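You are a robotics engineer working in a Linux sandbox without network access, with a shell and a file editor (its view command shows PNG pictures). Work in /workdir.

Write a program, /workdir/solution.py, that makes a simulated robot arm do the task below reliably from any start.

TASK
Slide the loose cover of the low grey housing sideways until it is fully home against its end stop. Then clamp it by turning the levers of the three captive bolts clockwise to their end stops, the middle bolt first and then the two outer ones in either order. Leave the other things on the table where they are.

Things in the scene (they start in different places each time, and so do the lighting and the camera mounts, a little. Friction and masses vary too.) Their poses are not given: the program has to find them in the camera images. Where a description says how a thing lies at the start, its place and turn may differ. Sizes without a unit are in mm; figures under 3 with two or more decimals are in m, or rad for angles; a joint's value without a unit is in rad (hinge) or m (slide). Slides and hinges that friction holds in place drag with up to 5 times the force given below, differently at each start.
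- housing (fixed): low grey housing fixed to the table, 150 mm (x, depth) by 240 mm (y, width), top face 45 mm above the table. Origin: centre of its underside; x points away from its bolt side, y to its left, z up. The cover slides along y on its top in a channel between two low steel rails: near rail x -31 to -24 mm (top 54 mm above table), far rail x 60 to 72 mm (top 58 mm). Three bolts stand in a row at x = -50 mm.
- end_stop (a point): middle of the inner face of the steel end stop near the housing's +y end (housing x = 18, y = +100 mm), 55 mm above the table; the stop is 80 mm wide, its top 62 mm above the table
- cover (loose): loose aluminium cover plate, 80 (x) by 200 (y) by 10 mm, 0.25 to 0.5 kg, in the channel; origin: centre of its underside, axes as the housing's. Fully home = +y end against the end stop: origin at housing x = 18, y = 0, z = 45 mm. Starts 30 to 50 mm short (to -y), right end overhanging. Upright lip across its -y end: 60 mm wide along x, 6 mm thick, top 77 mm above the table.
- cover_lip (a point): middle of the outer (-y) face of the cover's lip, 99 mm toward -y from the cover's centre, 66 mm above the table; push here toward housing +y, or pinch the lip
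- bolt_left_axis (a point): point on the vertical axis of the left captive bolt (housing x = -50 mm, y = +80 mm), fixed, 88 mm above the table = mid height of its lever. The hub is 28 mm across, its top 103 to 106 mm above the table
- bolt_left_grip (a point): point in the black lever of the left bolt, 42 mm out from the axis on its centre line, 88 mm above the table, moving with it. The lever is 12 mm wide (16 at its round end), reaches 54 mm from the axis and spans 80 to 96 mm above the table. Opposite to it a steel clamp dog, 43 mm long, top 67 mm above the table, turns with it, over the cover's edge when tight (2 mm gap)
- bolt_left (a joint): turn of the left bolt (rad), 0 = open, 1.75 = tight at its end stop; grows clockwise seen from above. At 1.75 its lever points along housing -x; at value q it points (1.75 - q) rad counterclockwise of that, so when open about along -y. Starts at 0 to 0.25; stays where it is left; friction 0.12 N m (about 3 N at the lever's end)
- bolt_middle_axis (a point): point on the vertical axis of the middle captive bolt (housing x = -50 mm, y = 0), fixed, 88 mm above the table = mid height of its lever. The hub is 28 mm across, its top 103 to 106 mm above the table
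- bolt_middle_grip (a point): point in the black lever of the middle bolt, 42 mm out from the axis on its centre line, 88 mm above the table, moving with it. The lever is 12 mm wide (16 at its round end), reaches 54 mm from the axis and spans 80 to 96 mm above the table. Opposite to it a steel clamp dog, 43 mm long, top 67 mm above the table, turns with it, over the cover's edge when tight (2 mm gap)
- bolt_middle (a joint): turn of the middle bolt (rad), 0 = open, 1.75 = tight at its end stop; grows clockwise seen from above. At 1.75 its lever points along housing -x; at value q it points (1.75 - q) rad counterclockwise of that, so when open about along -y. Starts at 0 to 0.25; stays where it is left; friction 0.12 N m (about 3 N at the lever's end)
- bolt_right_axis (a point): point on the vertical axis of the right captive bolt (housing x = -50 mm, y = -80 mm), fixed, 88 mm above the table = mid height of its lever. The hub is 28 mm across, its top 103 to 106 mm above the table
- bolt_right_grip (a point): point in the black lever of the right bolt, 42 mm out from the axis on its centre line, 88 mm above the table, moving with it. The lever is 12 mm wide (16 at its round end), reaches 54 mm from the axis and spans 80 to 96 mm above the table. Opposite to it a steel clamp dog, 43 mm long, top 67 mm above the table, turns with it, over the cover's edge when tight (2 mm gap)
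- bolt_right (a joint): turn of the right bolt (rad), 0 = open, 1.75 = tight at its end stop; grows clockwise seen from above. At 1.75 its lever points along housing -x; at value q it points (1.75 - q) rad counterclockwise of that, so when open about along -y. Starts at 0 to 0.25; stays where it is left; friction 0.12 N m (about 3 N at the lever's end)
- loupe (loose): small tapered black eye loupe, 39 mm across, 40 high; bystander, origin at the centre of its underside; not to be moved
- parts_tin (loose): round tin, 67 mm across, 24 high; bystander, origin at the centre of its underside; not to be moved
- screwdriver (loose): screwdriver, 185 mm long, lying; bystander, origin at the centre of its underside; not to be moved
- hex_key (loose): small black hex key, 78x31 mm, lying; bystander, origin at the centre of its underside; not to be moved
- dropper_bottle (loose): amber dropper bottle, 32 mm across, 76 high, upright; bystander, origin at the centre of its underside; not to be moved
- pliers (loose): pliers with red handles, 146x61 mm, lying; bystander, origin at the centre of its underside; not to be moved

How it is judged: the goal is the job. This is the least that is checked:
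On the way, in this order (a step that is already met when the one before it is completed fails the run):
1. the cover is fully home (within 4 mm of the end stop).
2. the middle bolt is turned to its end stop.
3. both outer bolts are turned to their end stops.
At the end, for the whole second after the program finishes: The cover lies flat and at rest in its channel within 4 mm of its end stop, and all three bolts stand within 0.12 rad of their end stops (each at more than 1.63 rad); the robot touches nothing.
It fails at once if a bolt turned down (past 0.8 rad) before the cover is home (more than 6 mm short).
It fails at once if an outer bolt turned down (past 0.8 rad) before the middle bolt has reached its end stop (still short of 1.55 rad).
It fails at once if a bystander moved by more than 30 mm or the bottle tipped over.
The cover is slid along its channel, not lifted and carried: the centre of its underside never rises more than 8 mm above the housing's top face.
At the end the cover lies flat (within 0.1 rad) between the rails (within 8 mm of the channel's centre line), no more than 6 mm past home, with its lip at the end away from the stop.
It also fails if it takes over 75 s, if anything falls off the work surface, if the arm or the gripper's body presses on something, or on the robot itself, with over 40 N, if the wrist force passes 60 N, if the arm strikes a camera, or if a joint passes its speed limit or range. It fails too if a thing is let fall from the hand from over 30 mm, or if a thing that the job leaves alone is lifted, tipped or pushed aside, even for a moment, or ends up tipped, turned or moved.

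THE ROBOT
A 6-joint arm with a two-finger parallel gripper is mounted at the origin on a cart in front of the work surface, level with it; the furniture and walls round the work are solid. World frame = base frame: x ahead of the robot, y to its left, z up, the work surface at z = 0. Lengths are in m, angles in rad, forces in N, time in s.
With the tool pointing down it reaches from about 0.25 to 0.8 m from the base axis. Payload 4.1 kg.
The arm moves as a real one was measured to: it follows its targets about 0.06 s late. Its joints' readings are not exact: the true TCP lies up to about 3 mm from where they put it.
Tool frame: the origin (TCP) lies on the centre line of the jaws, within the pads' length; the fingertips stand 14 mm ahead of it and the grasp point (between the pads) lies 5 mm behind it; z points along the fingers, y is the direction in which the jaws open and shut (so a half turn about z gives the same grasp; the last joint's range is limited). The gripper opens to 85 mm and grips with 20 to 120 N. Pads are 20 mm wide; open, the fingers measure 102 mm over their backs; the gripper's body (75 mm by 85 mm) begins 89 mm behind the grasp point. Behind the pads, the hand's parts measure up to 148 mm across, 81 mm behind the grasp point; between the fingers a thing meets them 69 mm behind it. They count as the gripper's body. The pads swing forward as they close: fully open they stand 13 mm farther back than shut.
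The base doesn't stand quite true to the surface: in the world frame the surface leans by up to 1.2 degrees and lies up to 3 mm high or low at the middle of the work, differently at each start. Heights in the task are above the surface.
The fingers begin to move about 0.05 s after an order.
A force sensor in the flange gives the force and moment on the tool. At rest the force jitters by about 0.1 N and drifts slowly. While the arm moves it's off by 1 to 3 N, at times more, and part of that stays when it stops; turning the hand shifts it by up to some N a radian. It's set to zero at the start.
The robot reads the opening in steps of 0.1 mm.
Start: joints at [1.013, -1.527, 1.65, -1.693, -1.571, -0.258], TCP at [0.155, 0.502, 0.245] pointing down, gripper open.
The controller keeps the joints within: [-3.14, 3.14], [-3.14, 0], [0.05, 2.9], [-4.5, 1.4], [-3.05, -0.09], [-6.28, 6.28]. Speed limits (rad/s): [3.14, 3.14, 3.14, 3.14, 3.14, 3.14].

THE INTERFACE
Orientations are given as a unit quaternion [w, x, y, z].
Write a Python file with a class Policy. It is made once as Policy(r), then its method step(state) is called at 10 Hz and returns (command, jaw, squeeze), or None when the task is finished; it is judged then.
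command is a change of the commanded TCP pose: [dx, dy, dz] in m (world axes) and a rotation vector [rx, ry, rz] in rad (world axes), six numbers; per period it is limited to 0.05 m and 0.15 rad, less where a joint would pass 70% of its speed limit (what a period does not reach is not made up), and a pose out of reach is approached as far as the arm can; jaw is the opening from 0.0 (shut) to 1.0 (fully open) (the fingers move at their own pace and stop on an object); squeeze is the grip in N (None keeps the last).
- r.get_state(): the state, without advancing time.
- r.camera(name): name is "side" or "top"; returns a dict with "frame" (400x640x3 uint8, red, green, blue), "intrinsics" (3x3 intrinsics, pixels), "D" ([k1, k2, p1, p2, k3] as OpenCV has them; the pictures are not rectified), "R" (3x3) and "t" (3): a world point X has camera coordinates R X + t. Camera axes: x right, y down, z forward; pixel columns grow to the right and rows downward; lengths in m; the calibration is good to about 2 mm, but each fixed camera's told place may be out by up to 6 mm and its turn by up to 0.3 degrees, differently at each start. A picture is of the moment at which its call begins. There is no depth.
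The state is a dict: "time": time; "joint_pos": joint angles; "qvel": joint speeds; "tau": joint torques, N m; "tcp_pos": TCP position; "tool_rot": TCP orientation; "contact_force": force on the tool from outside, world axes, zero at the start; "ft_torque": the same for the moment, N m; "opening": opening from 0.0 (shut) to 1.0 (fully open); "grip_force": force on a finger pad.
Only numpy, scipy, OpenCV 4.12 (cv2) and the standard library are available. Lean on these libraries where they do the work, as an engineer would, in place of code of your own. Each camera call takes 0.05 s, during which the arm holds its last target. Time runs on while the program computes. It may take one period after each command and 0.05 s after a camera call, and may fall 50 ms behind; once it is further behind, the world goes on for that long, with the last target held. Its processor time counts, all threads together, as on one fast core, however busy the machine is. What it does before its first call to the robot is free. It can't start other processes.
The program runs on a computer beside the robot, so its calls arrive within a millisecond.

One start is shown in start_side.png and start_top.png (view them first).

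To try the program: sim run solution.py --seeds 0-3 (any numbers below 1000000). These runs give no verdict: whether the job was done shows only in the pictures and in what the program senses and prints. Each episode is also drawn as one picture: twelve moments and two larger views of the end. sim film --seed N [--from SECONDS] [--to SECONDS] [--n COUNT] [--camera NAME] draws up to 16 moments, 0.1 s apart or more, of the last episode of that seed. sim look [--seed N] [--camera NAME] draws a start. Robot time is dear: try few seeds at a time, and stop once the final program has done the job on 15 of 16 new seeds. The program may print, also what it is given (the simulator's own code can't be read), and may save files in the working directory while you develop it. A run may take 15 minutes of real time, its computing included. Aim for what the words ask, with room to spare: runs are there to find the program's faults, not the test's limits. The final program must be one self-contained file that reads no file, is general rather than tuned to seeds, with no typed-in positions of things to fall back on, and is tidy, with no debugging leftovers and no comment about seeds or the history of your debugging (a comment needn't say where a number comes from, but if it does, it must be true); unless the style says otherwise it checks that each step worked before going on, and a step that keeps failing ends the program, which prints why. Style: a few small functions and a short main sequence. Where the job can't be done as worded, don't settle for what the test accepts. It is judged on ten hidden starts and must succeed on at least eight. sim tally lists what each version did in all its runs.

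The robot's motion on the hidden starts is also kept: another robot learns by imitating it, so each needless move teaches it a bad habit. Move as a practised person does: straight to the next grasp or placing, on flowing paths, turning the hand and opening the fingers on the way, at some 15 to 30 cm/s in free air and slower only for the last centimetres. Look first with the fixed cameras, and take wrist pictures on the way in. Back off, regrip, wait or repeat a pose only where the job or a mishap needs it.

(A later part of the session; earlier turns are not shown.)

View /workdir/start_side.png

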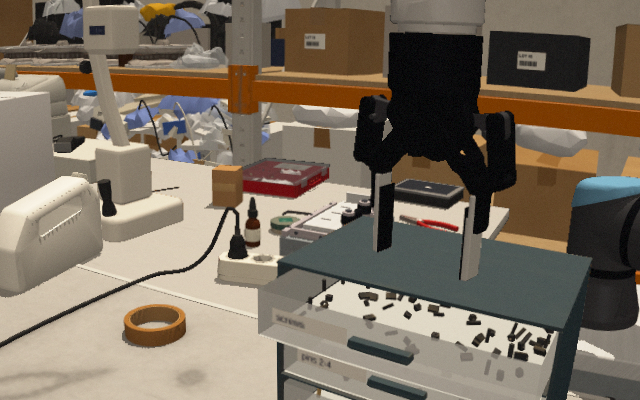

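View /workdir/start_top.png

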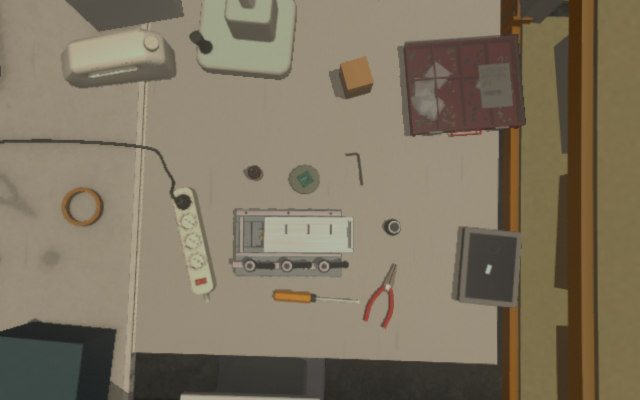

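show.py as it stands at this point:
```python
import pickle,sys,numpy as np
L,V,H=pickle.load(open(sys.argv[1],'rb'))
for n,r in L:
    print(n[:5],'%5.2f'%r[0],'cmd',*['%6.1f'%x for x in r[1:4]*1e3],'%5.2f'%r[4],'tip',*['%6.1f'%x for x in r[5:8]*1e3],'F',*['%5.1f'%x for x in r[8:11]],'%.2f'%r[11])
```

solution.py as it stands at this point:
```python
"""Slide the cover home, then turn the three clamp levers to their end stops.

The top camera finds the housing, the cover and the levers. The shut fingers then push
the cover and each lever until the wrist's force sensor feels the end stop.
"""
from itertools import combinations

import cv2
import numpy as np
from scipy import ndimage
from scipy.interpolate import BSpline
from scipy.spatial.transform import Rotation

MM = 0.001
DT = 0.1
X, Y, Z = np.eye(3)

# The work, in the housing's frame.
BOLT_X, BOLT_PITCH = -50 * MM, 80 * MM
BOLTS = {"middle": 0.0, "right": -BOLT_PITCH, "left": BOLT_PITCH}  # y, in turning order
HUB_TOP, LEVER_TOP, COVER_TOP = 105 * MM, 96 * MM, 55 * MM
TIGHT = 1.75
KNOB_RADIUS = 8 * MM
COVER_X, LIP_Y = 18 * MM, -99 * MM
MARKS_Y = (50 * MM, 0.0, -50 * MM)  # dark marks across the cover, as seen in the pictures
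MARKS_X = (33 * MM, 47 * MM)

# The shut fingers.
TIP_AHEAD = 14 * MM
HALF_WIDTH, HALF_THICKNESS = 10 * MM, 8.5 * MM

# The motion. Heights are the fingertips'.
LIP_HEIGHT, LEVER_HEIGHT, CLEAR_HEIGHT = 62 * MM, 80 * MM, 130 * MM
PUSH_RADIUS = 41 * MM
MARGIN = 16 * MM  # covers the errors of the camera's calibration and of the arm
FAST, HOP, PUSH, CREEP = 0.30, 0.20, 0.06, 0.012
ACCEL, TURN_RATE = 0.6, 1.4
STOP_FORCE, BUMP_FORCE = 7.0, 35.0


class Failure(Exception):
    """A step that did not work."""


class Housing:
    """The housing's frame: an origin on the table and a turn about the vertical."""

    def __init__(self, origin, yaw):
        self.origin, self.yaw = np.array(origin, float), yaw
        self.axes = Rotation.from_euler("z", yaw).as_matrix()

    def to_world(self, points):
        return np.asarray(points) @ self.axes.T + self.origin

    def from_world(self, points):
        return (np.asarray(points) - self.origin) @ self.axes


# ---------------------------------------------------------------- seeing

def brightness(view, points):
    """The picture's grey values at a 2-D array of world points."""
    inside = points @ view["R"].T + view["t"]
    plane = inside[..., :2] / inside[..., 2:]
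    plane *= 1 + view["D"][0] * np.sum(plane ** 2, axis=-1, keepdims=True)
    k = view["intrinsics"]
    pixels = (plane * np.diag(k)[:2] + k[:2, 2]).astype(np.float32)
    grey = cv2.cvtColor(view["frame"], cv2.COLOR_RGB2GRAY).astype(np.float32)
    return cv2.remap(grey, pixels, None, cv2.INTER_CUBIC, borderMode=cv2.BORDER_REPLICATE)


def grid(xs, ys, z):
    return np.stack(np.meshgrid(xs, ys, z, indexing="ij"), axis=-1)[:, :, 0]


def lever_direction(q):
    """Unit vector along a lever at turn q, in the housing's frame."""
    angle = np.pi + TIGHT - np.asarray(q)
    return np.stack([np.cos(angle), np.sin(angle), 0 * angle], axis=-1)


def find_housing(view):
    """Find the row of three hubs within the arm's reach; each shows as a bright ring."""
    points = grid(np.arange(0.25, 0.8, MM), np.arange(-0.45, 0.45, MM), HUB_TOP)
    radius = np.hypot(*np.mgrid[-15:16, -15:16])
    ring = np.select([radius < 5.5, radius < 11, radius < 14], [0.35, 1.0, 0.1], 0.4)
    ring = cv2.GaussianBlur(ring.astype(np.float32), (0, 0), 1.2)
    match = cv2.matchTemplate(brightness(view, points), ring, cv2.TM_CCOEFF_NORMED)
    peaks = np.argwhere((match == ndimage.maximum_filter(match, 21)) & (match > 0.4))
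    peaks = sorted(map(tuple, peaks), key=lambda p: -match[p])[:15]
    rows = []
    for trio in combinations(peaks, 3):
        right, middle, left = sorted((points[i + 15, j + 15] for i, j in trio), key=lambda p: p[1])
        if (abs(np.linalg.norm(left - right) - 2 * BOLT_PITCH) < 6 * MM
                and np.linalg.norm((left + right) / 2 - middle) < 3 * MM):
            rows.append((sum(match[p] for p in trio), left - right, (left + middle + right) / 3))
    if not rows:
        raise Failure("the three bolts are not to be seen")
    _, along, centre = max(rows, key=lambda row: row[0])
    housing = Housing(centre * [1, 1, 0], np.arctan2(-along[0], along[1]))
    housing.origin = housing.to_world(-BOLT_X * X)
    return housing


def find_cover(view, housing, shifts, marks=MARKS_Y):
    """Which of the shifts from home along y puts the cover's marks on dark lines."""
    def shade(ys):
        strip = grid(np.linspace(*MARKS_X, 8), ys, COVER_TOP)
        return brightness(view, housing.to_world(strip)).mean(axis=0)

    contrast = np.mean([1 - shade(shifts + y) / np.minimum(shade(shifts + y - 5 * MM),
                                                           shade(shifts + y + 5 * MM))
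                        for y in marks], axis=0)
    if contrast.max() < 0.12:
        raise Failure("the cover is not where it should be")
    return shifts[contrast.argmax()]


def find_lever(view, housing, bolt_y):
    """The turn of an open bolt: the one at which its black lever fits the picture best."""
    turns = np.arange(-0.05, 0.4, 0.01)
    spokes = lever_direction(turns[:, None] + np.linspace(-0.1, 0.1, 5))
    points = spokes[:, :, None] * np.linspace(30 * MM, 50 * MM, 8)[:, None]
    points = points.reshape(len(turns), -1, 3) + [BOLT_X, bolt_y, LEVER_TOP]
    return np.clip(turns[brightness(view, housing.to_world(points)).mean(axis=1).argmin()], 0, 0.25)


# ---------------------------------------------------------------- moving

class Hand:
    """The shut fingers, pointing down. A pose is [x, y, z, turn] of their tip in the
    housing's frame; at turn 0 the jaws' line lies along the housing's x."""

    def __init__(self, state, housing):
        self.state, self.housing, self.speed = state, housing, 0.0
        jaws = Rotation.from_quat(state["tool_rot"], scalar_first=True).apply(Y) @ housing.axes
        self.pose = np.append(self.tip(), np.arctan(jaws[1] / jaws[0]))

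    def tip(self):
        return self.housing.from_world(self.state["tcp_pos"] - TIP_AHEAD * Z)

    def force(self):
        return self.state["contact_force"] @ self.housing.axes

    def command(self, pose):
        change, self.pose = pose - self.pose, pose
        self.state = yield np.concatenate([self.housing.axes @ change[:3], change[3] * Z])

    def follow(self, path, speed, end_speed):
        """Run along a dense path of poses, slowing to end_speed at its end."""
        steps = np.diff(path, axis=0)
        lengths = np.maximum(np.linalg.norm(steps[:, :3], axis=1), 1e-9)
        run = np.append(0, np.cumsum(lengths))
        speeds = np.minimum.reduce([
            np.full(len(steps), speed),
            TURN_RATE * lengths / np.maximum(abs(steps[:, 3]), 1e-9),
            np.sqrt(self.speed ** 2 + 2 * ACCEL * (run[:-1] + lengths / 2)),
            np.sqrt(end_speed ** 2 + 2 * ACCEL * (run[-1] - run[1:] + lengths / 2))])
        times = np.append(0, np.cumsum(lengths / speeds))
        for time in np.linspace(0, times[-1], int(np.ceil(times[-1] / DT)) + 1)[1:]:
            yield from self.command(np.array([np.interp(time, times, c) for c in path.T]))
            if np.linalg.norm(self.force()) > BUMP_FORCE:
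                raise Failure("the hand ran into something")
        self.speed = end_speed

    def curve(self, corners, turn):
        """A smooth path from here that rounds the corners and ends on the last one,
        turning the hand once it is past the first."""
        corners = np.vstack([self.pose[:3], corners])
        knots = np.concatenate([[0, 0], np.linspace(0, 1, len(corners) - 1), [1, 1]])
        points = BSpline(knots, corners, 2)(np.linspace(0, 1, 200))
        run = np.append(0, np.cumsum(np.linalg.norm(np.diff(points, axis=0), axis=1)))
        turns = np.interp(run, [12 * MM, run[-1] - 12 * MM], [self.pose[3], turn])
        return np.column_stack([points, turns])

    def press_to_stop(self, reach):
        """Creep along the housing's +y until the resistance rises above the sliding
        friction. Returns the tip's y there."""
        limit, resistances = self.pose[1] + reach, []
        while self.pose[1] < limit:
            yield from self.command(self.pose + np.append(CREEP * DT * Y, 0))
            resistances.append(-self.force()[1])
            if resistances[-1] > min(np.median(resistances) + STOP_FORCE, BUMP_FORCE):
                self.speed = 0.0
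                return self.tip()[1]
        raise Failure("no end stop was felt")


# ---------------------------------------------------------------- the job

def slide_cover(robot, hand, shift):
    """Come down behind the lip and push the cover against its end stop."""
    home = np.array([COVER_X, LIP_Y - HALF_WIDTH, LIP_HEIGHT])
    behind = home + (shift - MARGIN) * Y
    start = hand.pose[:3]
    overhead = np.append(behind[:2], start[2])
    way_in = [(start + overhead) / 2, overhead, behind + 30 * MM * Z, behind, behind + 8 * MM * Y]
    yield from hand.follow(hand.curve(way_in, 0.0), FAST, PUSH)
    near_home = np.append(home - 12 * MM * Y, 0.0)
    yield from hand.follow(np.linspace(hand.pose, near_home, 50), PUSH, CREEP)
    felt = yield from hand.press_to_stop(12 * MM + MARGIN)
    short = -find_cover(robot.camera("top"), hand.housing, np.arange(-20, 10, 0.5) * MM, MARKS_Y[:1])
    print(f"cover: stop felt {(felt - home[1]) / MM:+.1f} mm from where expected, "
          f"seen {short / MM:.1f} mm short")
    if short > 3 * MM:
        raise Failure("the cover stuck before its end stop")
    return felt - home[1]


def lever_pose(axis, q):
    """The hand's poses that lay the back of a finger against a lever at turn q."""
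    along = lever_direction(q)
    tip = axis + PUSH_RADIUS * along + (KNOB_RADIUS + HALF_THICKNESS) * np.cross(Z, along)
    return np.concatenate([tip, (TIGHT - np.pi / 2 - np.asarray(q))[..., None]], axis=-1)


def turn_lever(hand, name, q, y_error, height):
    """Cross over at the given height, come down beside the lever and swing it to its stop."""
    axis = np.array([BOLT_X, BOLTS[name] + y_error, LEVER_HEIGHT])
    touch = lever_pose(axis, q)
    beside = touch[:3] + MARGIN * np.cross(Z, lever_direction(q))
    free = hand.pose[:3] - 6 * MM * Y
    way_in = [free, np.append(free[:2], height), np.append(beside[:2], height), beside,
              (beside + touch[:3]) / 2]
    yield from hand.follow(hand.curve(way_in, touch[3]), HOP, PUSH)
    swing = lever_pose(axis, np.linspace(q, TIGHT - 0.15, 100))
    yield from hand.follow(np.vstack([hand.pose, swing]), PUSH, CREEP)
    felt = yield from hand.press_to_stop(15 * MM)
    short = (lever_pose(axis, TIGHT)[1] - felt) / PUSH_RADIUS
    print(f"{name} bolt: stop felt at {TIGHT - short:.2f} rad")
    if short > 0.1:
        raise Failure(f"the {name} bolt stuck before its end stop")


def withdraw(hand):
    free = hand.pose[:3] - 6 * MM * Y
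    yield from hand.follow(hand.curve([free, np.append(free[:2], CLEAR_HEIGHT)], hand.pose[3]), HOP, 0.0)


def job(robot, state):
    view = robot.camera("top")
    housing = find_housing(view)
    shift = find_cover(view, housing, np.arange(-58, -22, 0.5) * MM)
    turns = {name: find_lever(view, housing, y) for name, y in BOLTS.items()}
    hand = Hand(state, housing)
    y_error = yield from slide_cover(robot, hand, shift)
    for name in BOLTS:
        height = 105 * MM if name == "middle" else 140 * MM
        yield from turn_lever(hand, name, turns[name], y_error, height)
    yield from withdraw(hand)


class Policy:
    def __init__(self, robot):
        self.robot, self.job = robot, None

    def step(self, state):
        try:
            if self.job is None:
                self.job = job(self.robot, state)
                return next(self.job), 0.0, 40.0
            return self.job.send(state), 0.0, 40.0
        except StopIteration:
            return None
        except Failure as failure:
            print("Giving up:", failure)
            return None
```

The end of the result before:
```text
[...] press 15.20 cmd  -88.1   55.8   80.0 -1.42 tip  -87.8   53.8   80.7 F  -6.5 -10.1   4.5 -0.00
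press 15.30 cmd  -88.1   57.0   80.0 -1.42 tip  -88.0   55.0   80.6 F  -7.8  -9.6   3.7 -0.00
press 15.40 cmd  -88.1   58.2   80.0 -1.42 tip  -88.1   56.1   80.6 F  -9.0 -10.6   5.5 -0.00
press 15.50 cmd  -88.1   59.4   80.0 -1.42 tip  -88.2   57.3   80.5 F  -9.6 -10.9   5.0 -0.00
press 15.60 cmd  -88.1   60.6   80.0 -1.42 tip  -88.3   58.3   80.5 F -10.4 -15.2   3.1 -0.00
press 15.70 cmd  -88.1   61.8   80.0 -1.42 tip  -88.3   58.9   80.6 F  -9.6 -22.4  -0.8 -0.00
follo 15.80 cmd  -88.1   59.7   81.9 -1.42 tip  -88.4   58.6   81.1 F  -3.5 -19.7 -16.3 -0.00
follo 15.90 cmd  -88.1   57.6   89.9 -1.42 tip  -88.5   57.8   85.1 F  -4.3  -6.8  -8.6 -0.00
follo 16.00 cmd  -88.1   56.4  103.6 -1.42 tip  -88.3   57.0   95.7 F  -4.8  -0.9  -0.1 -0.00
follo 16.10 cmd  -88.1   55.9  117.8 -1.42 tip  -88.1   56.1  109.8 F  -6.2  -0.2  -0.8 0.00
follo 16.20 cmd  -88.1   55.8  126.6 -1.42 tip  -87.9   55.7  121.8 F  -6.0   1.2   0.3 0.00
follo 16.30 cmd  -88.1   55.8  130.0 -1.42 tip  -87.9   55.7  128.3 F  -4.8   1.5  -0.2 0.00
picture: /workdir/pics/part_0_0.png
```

```bash
cd /workdir; python3 - <<'E'
s=open('solution.py').read()
a=s.index('# The shut fingers.');b=s.index('class Failure')
s=s[:a]+'''# The shut fingers.
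TIP_AHEAD = 14 * MM
HALF_WIDTH, HALF_THICKNESS = 10 * MM, 6.5 * MM
SQUEEZE = 40.0

# The motion. Heights are the fingertips'.
LIP_HEIGHT, LEVER_HEIGHT = 62 * MM, 80 * MM
OVER_LIP, OVER_HUBS = 102 * MM, 132 * MM
PUSH_RADIUS = 41 * MM
MARGIN = 17 * MM  # covers the errors of the camera's calibration and of the arm
FAST, HOP, PUSH, CREEP = 0.30, 0.20, 0.06, 0.013
ACCEL, TURN_RATE = 0.6, 1.4
STOP_FORCES = (7.0, 11.0, 15.0)  # rise in resistance that counts as a stop, for each try
BUMP_FORCE = 50.0


'''+s[b:]
s=s.replace('"""A step that did not work."""','"""Why the job cannot go on."""')
s=s.replace('''puts the cover's marks on dark lines."""''','''puts the cover's marks on dark lines, or None."""''')
s=s.replace('''    if contrast.max() < 0.12:
        raise Failure("the cover is not where it should be")
    return shifts[contrast.argmax()]
''','''    return shifts[contrast.argmax()] if contrast.max() > 0.12 else None
''')
a=s.index('    def curve(');b=s.index('class Policy')
s=s[:a]+'''    def sweep(self, corners, turn, speed, end_speed):
        """Move on a smooth curve that rounds the corners and ends on the last one, turning
        the hand on the way."""
        corners = np.vstack([self.pose[:3], corners])
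        knots = np.concatenate([[0, 0], np.linspace(0, 1, len(corners) - 1), [1, 1]])
        points = BSpline(knots, corners, 2)(np.linspace(0, 1, 300))
        run = np.append(0, np.cumsum(np.linalg.norm(np.diff(points, axis=0), axis=1)))
        turns = np.interp(run, [12 * MM, run[-1] - 12 * MM], [self.pose[3], turn])
        yield from self.follow(np.column_stack([points, turns]), speed, end_speed)

    def way_up(self, height):
        """Corners that take the fingers off what they have pushed along +y, then up."""
        free = self.pose[:3] - 7 * MM * Y
        return [free, free + 10 * MM * Z, at_height(free, height)]

    def feel_for_stop(self, poses, stop_force):
        """Creep through the poses until the resistance along +y rises above the sliding
        friction. Returns the tip's y there, or None if it never does."""
        resistances, felt = [], None
        for pose in poses:
            yield from self.command(pose)
            resistances.append(-self.force()[1])
            if resistances[-1] > np.median(resistances) + stop_force:
                felt = self.tip()[1]
                break
        self.speed = 0.0
        return felt


def at_height(point, z):
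    return np.append(point[:2], z)


# ---------------------------------------------------------------- the job

def lip_pose(shift):
    """The hand's poses that lay the fingers against the lip of a cover shifted from home."""
    return [COVER_X, LIP_Y - HALF_WIDTH, LIP_HEIGHT, 0.0] + np.multiply.outer(shift, [0, 1, 0, 0])


def lever_pose(axis, q):
    """The hand's poses that lay the back of a finger against a lever at turn q."""
    along = lever_direction(q)
    tip = axis + PUSH_RADIUS * along + (KNOB_RADIUS + HALF_THICKNESS) * np.cross(Z, along)
    return np.concatenate([tip, (TIGHT - np.pi / 2 - np.asarray(q))[..., None]], axis=-1)


def survey(robot):
    """The housing's frame, the cover's shift from home and each bolt's turn."""
    view = robot.camera("top")
    housing = find_housing(view)
    shift = find_cover(view, housing, np.arange(-58, -22, 0.5) * MM)
    if shift is None:
        raise Failure("the cover is not to be seen in its channel")
    return housing, shift, {name: find_lever(view, housing, y) for name, y in BOLTS.items()}


def slide_cover(robot, hand, shift):
    """Come down behind the lip and push the cover against its end stop. Returns how far
    along y the stop was felt from where the camera put it."""
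    behind, start = lip_pose(shift - MARGIN)[:3], hand.pose[:3]
    across = at_height(behind, start[2]) - start
    # The first half stays level, to clear the furniture under the starting pose.
    way = [start + 0.35 * across, start + 0.65 * across, at_height(behind, OVER_HUBS + 20 * MM),
           behind + 30 * MM * Z, behind, behind + 8 * MM * Y]
    yield from hand.sweep(way, 0.0, FAST, PUSH)
    yield from hand.follow(np.linspace(hand.pose, lip_pose(-15 * MM), 50), PUSH, CREEP)
    for stop_force in STOP_FORCES:
        shifts = np.arange(hand.pose[1] - lip_pose(0.0)[1] + CREEP * DT, MARGIN, CREEP * DT)
        felt = yield from hand.feel_for_stop(lip_pose(shifts), stop_force)
        if felt is None:
            raise Failure("the cover's end stop was not felt")
        seen = find_cover(robot.camera("top"), hand.housing, np.arange(-25, 8, 0.5) * MM, MARKS_Y[:1])
        if seen is not None and abs(seen) < 3 * MM:
            print("The cover is home.")
            return felt - lip_pose(0.0)[1]
        yield from hand.follow(np.linspace(hand.pose, hand.pose - [0, 6 * MM, 0, 0], 10), PUSH, 0.0)
    raise Failure("the cover keeps stopping without being seen at home")


def turn_lever(hand, name, q, y_error):
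    """Cross over, come down beside the lever and swing it clockwise to its end stop."""
    axis = np.array([BOLT_X, BOLTS[name] + y_error, LEVER_HEIGHT])
    touch = lever_pose(axis, q)
    beside = touch[:3] + MARGIN * np.cross(Z, lever_direction(q))
    near_tight, creep = TIGHT - 0.12, CREEP * DT / PUSH_RADIUS
    swing = lever_pose(axis, np.linspace(q, near_tight, 100))
    last_bit = lever_pose(axis, np.arange(near_tight + creep, TIGHT + 0.25, creep))
    for stop_force in STOP_FORCES:
        height = OVER_HUBS if hand.pose[0] < BOLT_X else OVER_LIP
        way = hand.way_up(height) + [at_height(beside, height), beside, (beside + touch[:3]) / 2]
        yield from hand.sweep(way, touch[3], HOP, PUSH)
        yield from hand.follow(np.vstack([hand.pose, swing]), PUSH, CREEP)
        felt = yield from hand.feel_for_stop(last_bit, stop_force)
        if felt is not None:
            reached = TIGHT + (felt - lever_pose(axis, TIGHT)[1]) / PUSH_RADIUS
            if reached > TIGHT - 0.07:
                print(f"The {name} bolt is at its end stop (felt at {reached:.2f} rad).")
                return
    raise Failure(f"the {name} bolt's end stop was not felt where it should be")


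def job(robot, state):
    housing, shift, turns = survey(robot)
    hand = Hand(state, housing)
    y_error = yield from slide_cover(robot, hand, shift)
    for name in BOLTS:
        yield from turn_lever(hand, name, turns[name], y_error)
    yield from hand.sweep(hand.way_up(OVER_HUBS), hand.pose[3], HOP, 0.0)


'''+s[b:]
s=s.replace('0.0, 40.0','0.0, SQUEEZE')
open('solution.py','w').write(s)
E
cat > sum.py <<'E'
import pickle,sys,re
from solution import *
T=open('o.txt').read();tiles=[]
for seed,f in zip(re.findall(r'seed (\d+): ',T),re.findall(r'/workdir/logs/\S+',T)):
    L,V,H=pickle.load(open(f,'rb'));h=Housing(*H)
    N=np.array([n=='feel_for_stop' for n,_ in L]);A=np.array([r for _,r in L])
    ends=np.where(N[:-1]&~N[1:])[0];st=np.where(~N[:-1]&N[1:])[0]+1
    print(seed,h.origin.round(2)[:2],round(h.yaw,2),'yerr %.1f'%(A[ends[0],6]*1e3+109),'seen',find_cover(V[1],h,np.arange(-25,8,.5)*MM,MARKS_Y[:1]).round(4),'maxF %.0f'%np.linalg.norm(A[:,8:11],axis=1).max())
    for a,b in zip(st,ends):print('    ',(-A[a:b+1,9]).round().astype(int),'Fx',A[b,8].round(),'lift Fz',A[b+1:b+4,10].round())
    o=brightness(V[1],h.to_world(grid(np.arange(.09,-.09,-MM),np.arange(.14,-.18,-MM),.055)));tiles.append(np.clip(o,0,255).astype('u1'))
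while len(tiles)%4:tiles.append(tiles[0]*0)
cv2.imwrite('m.png',np.vstack([np.hstack(tiles[i:i+4]) for i in range(0,len(tiles),4)]))
E
cat solution.py log.txt > dev.py; sim run dev.py --seeds 36-39 | tee o.txt; python3 sum.py
```

View /workdir/m.png

```text
seed 36: ran (17.7 s)
  peaks (forces smoothed over 0.04 s; joint_speed as a share of its limit): {'wrist_N': 26.51, 'joint_speed': 0.46}
  printed:
    The cover is home.
    The middle bolt is at its end stop (felt at 1.73 rad).
    The right bolt is at its end stop (felt at 1.73 rad).
    The left bolt is at its end stop (felt at 1.73 rad).
    /workdir/logs/213805346.pkl
seed 37: ran (17.4 s)
  peaks (forces smoothed over 0.04 s; joint_speed as a share of its limit): {'wrist_N': 28.76, 'joint_speed': 0.48}
  printed:
    The cover is home.
    The middle bolt is at its end stop (felt at 1.76 rad).
    The right bolt is at its end stop (felt at 1.74 rad).
    The left bolt is at its end stop (felt at 1.76 rad).
    /workdir/logs/213802923.pkl
seed 38: ran (17.9 s)
  peaks (forces smoothed over 0.04 s; joint_speed as a share of its limit): {'wrist_N': 36.37, 'joint_speed': 0.44}
  printed:
    The cover is home.
    The middle bolt is at its end stop (felt at 1.77 rad).
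    The right bolt is at its end stop (felt at 1.75 rad).
    The left bolt is at its end stop (felt at 1.76 rad).
    /workdir/logs/213803308.pkl
seed 39: ran (17.2 s)
  peaks (forces smoothed over 0.04 s; joint_speed as a share of its limit): {'wrist_N': 28.28, 'joint_speed': 0.49}
  printed:
    The cover is home.
    The middle bolt is at its end stop (felt at 1.74 rad).
    The right bolt is at its end stop (felt at 1.71 rad).
    The left bolt is at its end stop (felt at 1.74 rad).
    /workdir/logs/213804164.pkl
seed 36 drawn, picture: /workdir/pics/film_10_36.png
seed 37 drawn, picture: /workdir/pics/film_10_37.png
seed 38 drawn, picture: /workdir/pics/film_10_38.png
seed 39 drawn, picture: /workdir/pics/film_10_39.png
4 run
36 [ 0.46 -0.14] -0.06 yerr 3.6 seen 0.001 maxF 23
     [ 0  1  0  1  1  1  1  1  1  1  1  1  1  1  8 14] Fx 2.0 lift Fz [-3. -0. -1.]
     [ 5  4  4  9 18] Fx 8.0 lift Fz [-4. -2. -2.]
     [ 5  5  5 10 19] Fx 8.0 lift Fz [-3. -2. -2.]
     [ 5  6  6  7 15] Fx 8.0 lift Fz [-1. -1. -1.]
37 [ 0.64 -0.02] 0.12 yerr -1.1 seen 0.0005 maxF 26
     [ 3  3  3  3  2  4  3  3  3  3  4 12] Fx -1.0 lift Fz [-1. -1. -2.]
     [12 11 11 11 11 17 25] Fx 0.0 lift Fz [-8. -3.  1.]
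     [1 1 1 1 9] Fx 5.0 lift Fz [-5. -0. -1.]
     [11 10 10 10  9 17] Fx -0.0 lift Fz [-5. -1. -2.]
38 [ 0.57 -0.17] 0.08 yerr -4.3 seen 0.0 maxF 36
     [ 1  0  1  1  1  1  1  0  7 13] Fx -2.0 lift Fz [-1. -1. -2.]
     [16 16 16 15 15 21 30] Fx -8.0 lift Fz [-17.  -5.   1.]
     [16 16 14 14 14 22] Fx -10.0 lift Fz [-8. -2. -2.]
     [ 5  5  5  5 12 20] Fx -2.0 lift Fz [-8.  1. -1.]
39 [ 0.64 -0.11] -0.12 yerr 3.4 seen 0.0025 maxF 31
     [ 1  1  1  1  1  1  2  2  2  2  2  2  1  1  7 14] Fx 2.0 lift Fz [-2. -2. -1.]
     [11 13 13 13 20 28] Fx 9.0 lift Fz [-9. -1. -0.]
     [ 5  5  5 13] Fx 9.0 lift Fz [-3. -0.  0.]
     [12 10 12 11 19 27] Fx 5.0 lift Fz [-5. -0. -0.]
```

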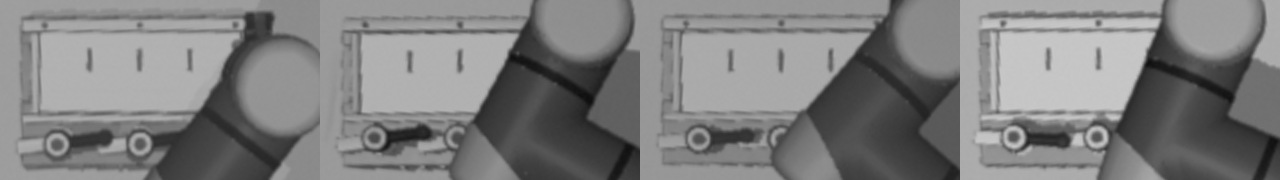

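```bash
cd /workdir; python3 - <<'E'
s=open('solution.py').read()
def R(a,b):
    global s
    assert a in s,a
    s=s.replace(a,b)
R("FAST, HOP, PUSH, CREEP = 0.30, 0.20, 0.06, 0.013","FAST, HOP, PUSH = 0.30, 0.20, 0.06\nCOVER_CREEP, LEVER_CREEP = 0.014, 0.008")
R("(7.0, 11.0, 15.0)","(6.0, 9.0, 12.0)")
R("50), PUSH, CREEP)","50), PUSH, COVER_CREEP)")
R("""    for stop_force in STOP_FORCES:
        shifts = np.arange(hand.pose[1] - lip_pose(0.0)[1] + CREEP * DT, MARGIN, CREEP * DT)
""","""    home_y, creep = lip_pose(0.0)[1], COVER_CREEP * DT
    for stop_force in STOP_FORCES:
        shifts = np.arange(hand.pose[1] - home_y + creep, MARGIN + 4 * MM, creep)
""")
R("felt - lip_pose(0.0)[1]","felt - home_y")
R("abs(seen) < 3 * MM","seen > -4 * MM")
R("TIGHT - 0.12, CREEP","TIGHT - 0.12, LEVER_CREEP")
R("swing]), PUSH, CREEP","swing]), PUSH, LEVER_CREEP")
R("TIGHT - 0.07","TIGHT - 0.09")
open('solution.py','w').write(s)
E
for e in "0.011,0,0.008" "-0.011,0,-0.004"; do cat solution.py log.txt > dev.py; cat >> dev.py <<E
_s=survey
def survey(r):
    h,a,b=_s(r);h.origin=h.to_world(np.array([$e]));return h,a,b
_f=find_cover
def find_cover(v,h,sh,m=MARKS_Y):
    return _f(v,Housing(h.to_world(-np.array([$e])),h.yaw) if len(m)==1 else h,sh,m)
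E
sim run dev.py --seeds 0 | tee o.txt; python3 show.py $(grep -o '/workdir/logs.*' o.txt) | sed -n 58,92p; done
```

```text
seed 0: ran (18.6 s)
  peaks (forces smoothed over 0.04 s; joint_speed as a share of its limit): {'wrist_N': 28.34, 'joint_speed': 0.5}
  printed:
    The cover is home.
    The middle bolt is at its end stop (felt at 1.78 rad).
    The right bolt is at its end stop (felt at 1.79 rad).
    The left bolt is at its end stop (felt at 1.79 rad).
    /workdir/logs/213850364.pkl
seed 0 drawn, picture: /workdir/pics/film_11_0.png
1 run
follo  5.90 cmd    6.0  -93.8  101.3 -0.03 tip   11.1 -102.7   99.1 F   0.6  -2.9   1.7 0.00
follo  6.00 cmd   -2.8  -77.5  102.0 -0.04 tip    2.3  -86.6  101.8 F   1.3   1.4   0.7 0.00
follo  6.10 cmd  -11.7  -61.3  100.9 -0.05 tip   -6.7  -70.2  101.7 F   0.3   1.0   0.6 0.00
follo  6.20 cmd  -19.8  -46.5   95.8 -0.06 tip  -15.2  -54.6   98.8 F   0.4  -0.3   0.7 0.00
follo  6.30 cmd  -22.6  -44.2   83.5 -0.06 tip  -20.8  -45.3   90.6 F  -0.9  -0.6   0.8 0.00
follo  6.40 cmd  -29.5  -43.7   80.0 -0.06 tip  -26.0  -43.8   81.8 F   0.4  -0.2  -1.0 0.00
follo  6.50 cmd  -35.4  -43.4   80.0 -0.06 tip  -32.3  -43.5   79.8 F  -0.5  -0.4  -0.4 0.00
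follo  6.60 cmd  -41.2  -44.0   80.0 -0.14 tip  -38.1  -43.7   80.0 F   0.7  -0.8  -0.3 0.00
follo  6.70 cmd  -47.1  -44.8   80.0 -0.27 tip  -43.9  -44.4   80.0 F   3.9   0.7   0.7 0.00
follo  6.80 cmd  -53.0  -44.8   80.0 -0.41 tip  -49.6  -44.8   80.1 F  12.6  -1.5  -3.1 -0.00
follo  6.90 cmd  -58.9  -44.0   80.0 -0.54 tip  -54.9  -45.4   80.4 F  13.1 -13.7  -4.1 -0.00
follo  7.00 cmd  -64.5  -42.4   80.0 -0.68 tip  -60.8  -45.4   80.4 F  11.7 -23.1  -6.6 -0.00
follo  7.10 cmd  -70.0  -40.1   80.0 -0.82 tip  -66.2  -43.0   80.6 F  14.9  -8.9   0.3 -0.00
follo  7.20 cmd  -75.0  -37.0   80.0 -0.95 tip  -71.4  -40.1   80.6 F  13.7 -12.5  -0.4 -0.00
follo  7.30 cmd  -79.6  -33.3   80.0 -1.09 tip  -76.3  -36.6   80.6 F  14.7 -14.9  -0.9 -0.00
follo  7.40 cmd  -83.6  -29.0   80.0 -1.22 tip  -80.9  -33.1   80.6 F   9.0 -21.2   3.7 -0.00
follo  7.50 cmd  -87.1  -24.2   80.0 -1.36 tip  -85.2  -29.0   80.5 F   4.6 -24.1   4.5 -0.00
follo  7.60 cmd  -89.0  -20.7   80.0 -1.45 tip  -88.2  -24.7   80.3 F   2.8 -24.0   3.7 -0.00
feel_  7.70 cmd  -89.3  -20.0   80.0 -1.47 tip  -89.5  -22.3   80.3 F   1.7 -22.9   4.8 -0.00
feel_  7.80 cmd  -89.7  -19.2   80.0 -1.49 tip  -90.0  -21.4   80.2 F   1.8 -22.4   5.4 -0.00
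feel_  7.90 cmd  -90.0  -18.4   80.0 -1.51 tip  -90.4  -20.7   80.2 F   0.5 -22.9   6.8 -0.00
feel_  8.00 cmd  -90.4  -17.6   80.0 -1.53 tip  -90.7  -19.9   80.2 F  -0.8 -24.0   7.4 -0.00
feel_  8.10 cmd  -90.7  -16.8   80.0 -1.55 tip  -91.1  -19.1   80.2 F  -0.1 -22.7   7.3 -0.00
feel_  8.20 cmd  -91.0  -16.0   80.0 -1.57 tip  -91.5  -18.2   80.2 F  -0.4 -23.4   6.9 -0.00
feel_  8.30 cmd  -91.2  -15.2   80.0 -1.59 tip  -91.8  -17.4   80.1 F  -1.2 -23.7   7.7 -0.00
feel_  8.40 cmd  -91.5  -14.4   80.0 -1.61 tip  -92.1  -16.6   80.1 F  -1.9 -23.9   7.7 -0.00
feel_  8.50 cmd  -91.7  -13.6   80.0 -1.63 tip  -92.4  -15.7   80.1 F  -1.6 -22.9   7.7 -0.00
feel_  8.60 cmd  -92.0  -12.8   80.0 -1.65 tip  -92.6  -14.9   80.1 F  -1.3 -23.6   6.6 -0.00
feel_  8.70 cmd  -92.2  -12.0   80.0 -1.67 tip  -92.8  -14.5   80.1 F  -0.6 -30.0   5.2 -0.00
follo  8.80 cmd  -92.2  -15.5   80.4 -1.67 tip  -92.9  -15.4   80.2 F   1.2 -20.4   2.8 -0.00
follo  8.90 cmd  -92.2  -19.0   88.2 -1.66 tip  -92.5  -17.2   83.7 F  10.5  -9.8  -1.4 -0.00
follo  9.00 cmd  -92.2  -19.0  103.1 -1.53 tip  -92.4  -19.0   94.6 F  10.1 -10.3   0.2 0.00
follo  9.10 cmd  -90.7  -21.1  118.7 -1.39 tip  -91.5  -20.0  110.0 F   9.2  -7.9  -0.9 0.00
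follo  9.20 cmd  -83.0  -32.3  126.9 -1.25 tip  -86.9  -26.1  122.6 F  10.0  -6.5  -0.8 0.00
follo  9.30 cmd  -74.0  -45.2  130.2 -1.11 tip  -78.7  -38.0  128.7 F   8.7  -5.2  -1.1 0.00
seed 0: ran (17.5 s)
  peaks (forces smoothed over 0.04 s; joint_speed as a share of its limit): {'wrist_N': 19.98, 'joint_speed': 0.49}
  printed:
    The cover is home.
    The middle bolt is at its end stop (felt at 1.74 rad).
    The right bolt is at its end stop (felt at 1.73 rad).
    The left bolt is at its end stop (felt at 1.74 rad).
    /workdir/logs/213867670.pkl
seed 0 drawn, picture: /workdir/pics/film_12_0.png
1 run
follo  5.90 cmd   -2.8  -77.5  102.0 -0.04 tip    2.3  -86.6  101.8 F   0.3  -2.4   1.3 0.00
follo  6.00 cmd  -11.7  -61.3  100.9 -0.05 tip   -6.7  -70.2  101.6 F   1.4   1.4   0.6 0.00
follo  6.10 cmd  -19.9  -46.5   95.8 -0.06 tip  -15.2  -54.6   98.8 F   0.3   1.1   0.7 0.00
follo  6.20 cmd  -22.6  -44.2   83.5 -0.06 tip  -20.8  -45.4   90.6 F   0.3   0.4   1.0 0.00
follo  6.30 cmd  -29.5  -43.8   80.0 -0.06 tip  -26.0  -43.9   81.9 F  -0.2  -0.6  -0.4 0.00
follo  6.40 cmd  -35.4  -43.4   80.0 -0.06 tip  -31.2  -43.8   80.5 F  10.7  -2.4  -0.3 -0.00
follo  6.50 cmd  -41.2  -44.1   80.0 -0.14 tip  -37.0  -44.1   80.6 F   9.8  -2.8  -1.8 -0.00
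follo  6.60 cmd  -47.1  -44.9   80.0 -0.27 tip  -42.6  -44.4   80.6 F  15.6   1.6  -3.4 -0.00
follo  6.70 cmd  -53.0  -44.8   80.0 -0.41 tip  -48.4  -44.5   80.6 F  19.5   4.9  -0.6 -0.00
follo  6.80 cmd  -58.9  -44.0   80.0 -0.54 tip  -54.2  -44.2   80.7 F  17.1   2.5  -1.0 -0.00
follo  6.90 cmd  -64.5  -42.4   80.0 -0.68 tip  -60.1  -43.2   80.7 F  17.4  -0.4   2.6 -0.00
follo  7.00 cmd  -70.0  -40.1   80.0 -0.82 tip  -65.6  -41.5   80.8 F  19.3  -1.9  -0.2 -0.00
follo  7.10 cmd  -75.0  -37.0   80.0 -0.95 tip  -70.9  -39.0   80.8 F  19.9  -3.9   1.1 -0.00
follo  7.20 cmd  -79.6  -33.3   80.0 -1.09 tip  -75.7  -35.8   80.8 F  19.7  -6.9   0.3 -0.00
follo  7.30 cmd  -83.6  -29.0   80.0 -1.22 tip  -80.1  -32.0   80.8 F  20.3 -10.5  -0.2 -0.00
follo  7.40 cmd  -87.1  -24.2   80.0 -1.36 tip  -83.9  -27.6   80.8 F  19.4 -12.2   2.2 -0.00
follo  7.50 cmd  -89.0  -20.8   80.0 -1.45 tip  -86.8  -23.5   80.8 F  18.7 -13.6   1.8 -0.00
feel_  7.60 cmd  -89.3  -20.0   80.0 -1.47 tip  -88.1  -21.3   80.8 F  18.3 -14.4   1.3 -0.00
feel_  7.70 cmd  -89.7  -19.2   80.0 -1.49 tip  -88.4  -20.6   80.8 F  18.1 -14.7   1.6 -0.00
feel_  7.80 cmd  -90.0  -18.5   80.0 -1.51 tip  -88.8  -19.8   80.8 F  18.5 -14.5   2.0 -0.00
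feel_  7.90 cmd  -90.4  -17.7   80.0 -1.53 tip  -89.1  -19.1   80.8 F  18.4 -15.0   2.5 -0.00
feel_  8.00 cmd  -90.7  -16.9   80.0 -1.55 tip  -89.4  -18.3   80.8 F  17.9 -16.3   2.4 -0.00
feel_  8.10 cmd  -91.0  -16.1   80.0 -1.57 tip  -89.7  -17.5   80.8 F  18.5 -15.5   2.7 -0.00
feel_  8.20 cmd  -91.2  -15.3   80.0 -1.59 tip  -89.9  -16.9   80.9 F  19.2 -19.8   1.0 -0.00
feel_  8.30 cmd  -91.5  -14.5   80.0 -1.61 tip  -90.1  -16.5   80.9 F  21.2 -24.5  -1.0 -0.00
follo  8.40 cmd  -91.5  -17.8   80.4 -1.61 tip  -90.5  -17.3   80.9 F  14.9 -15.3   1.9 -0.00
follo  8.50 cmd  -91.5  -21.5   87.5 -1.60 tip  -91.7  -19.5   83.5 F  10.5  -7.9  -1.0 -0.00
follo  8.60 cmd  -91.5  -21.5  102.0 -1.48 tip  -91.7  -21.4   93.8 F  11.3  -9.4  -2.0 0.00
follo  8.70 cmd  -90.4  -23.0  117.7 -1.35 tip  -91.0  -22.2  108.9 F  10.1  -8.1   0.2 0.00
follo  8.80 cmd  -82.9  -33.7  126.5 -1.21 tip  -86.7  -27.8  121.8 F  10.1  -4.2  -0.9 0.00
follo  8.90 cmd  -73.9  -46.5  130.1 -1.07 tip  -78.6  -39.4  128.5 F   9.2  -5.7  -0.6 0.00
follo  9.00 cmd  -64.7  -59.6  131.6 -0.94 tip  -69.6  -52.3  131.0 F   7.9  -4.7   1.2 0.00
follo  9.10 cmd  -55.4  -72.7  132.0 -0.80 tip  -60.4  -65.5  131.9 F   6.4  -2.9  -0.5 0.00
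follo  9.20 cmd  -46.2  -85.9  131.5 -0.67 tip  -51.2  -78.6  131.9 F   6.8  -2.5  -0.9 0.00
follo  9.30 cmd  -37.0  -98.9  129.6 -0.53 tip  -42.0  -91.7  130.7 F   4.8  -1.4  -1.1 0.00
```

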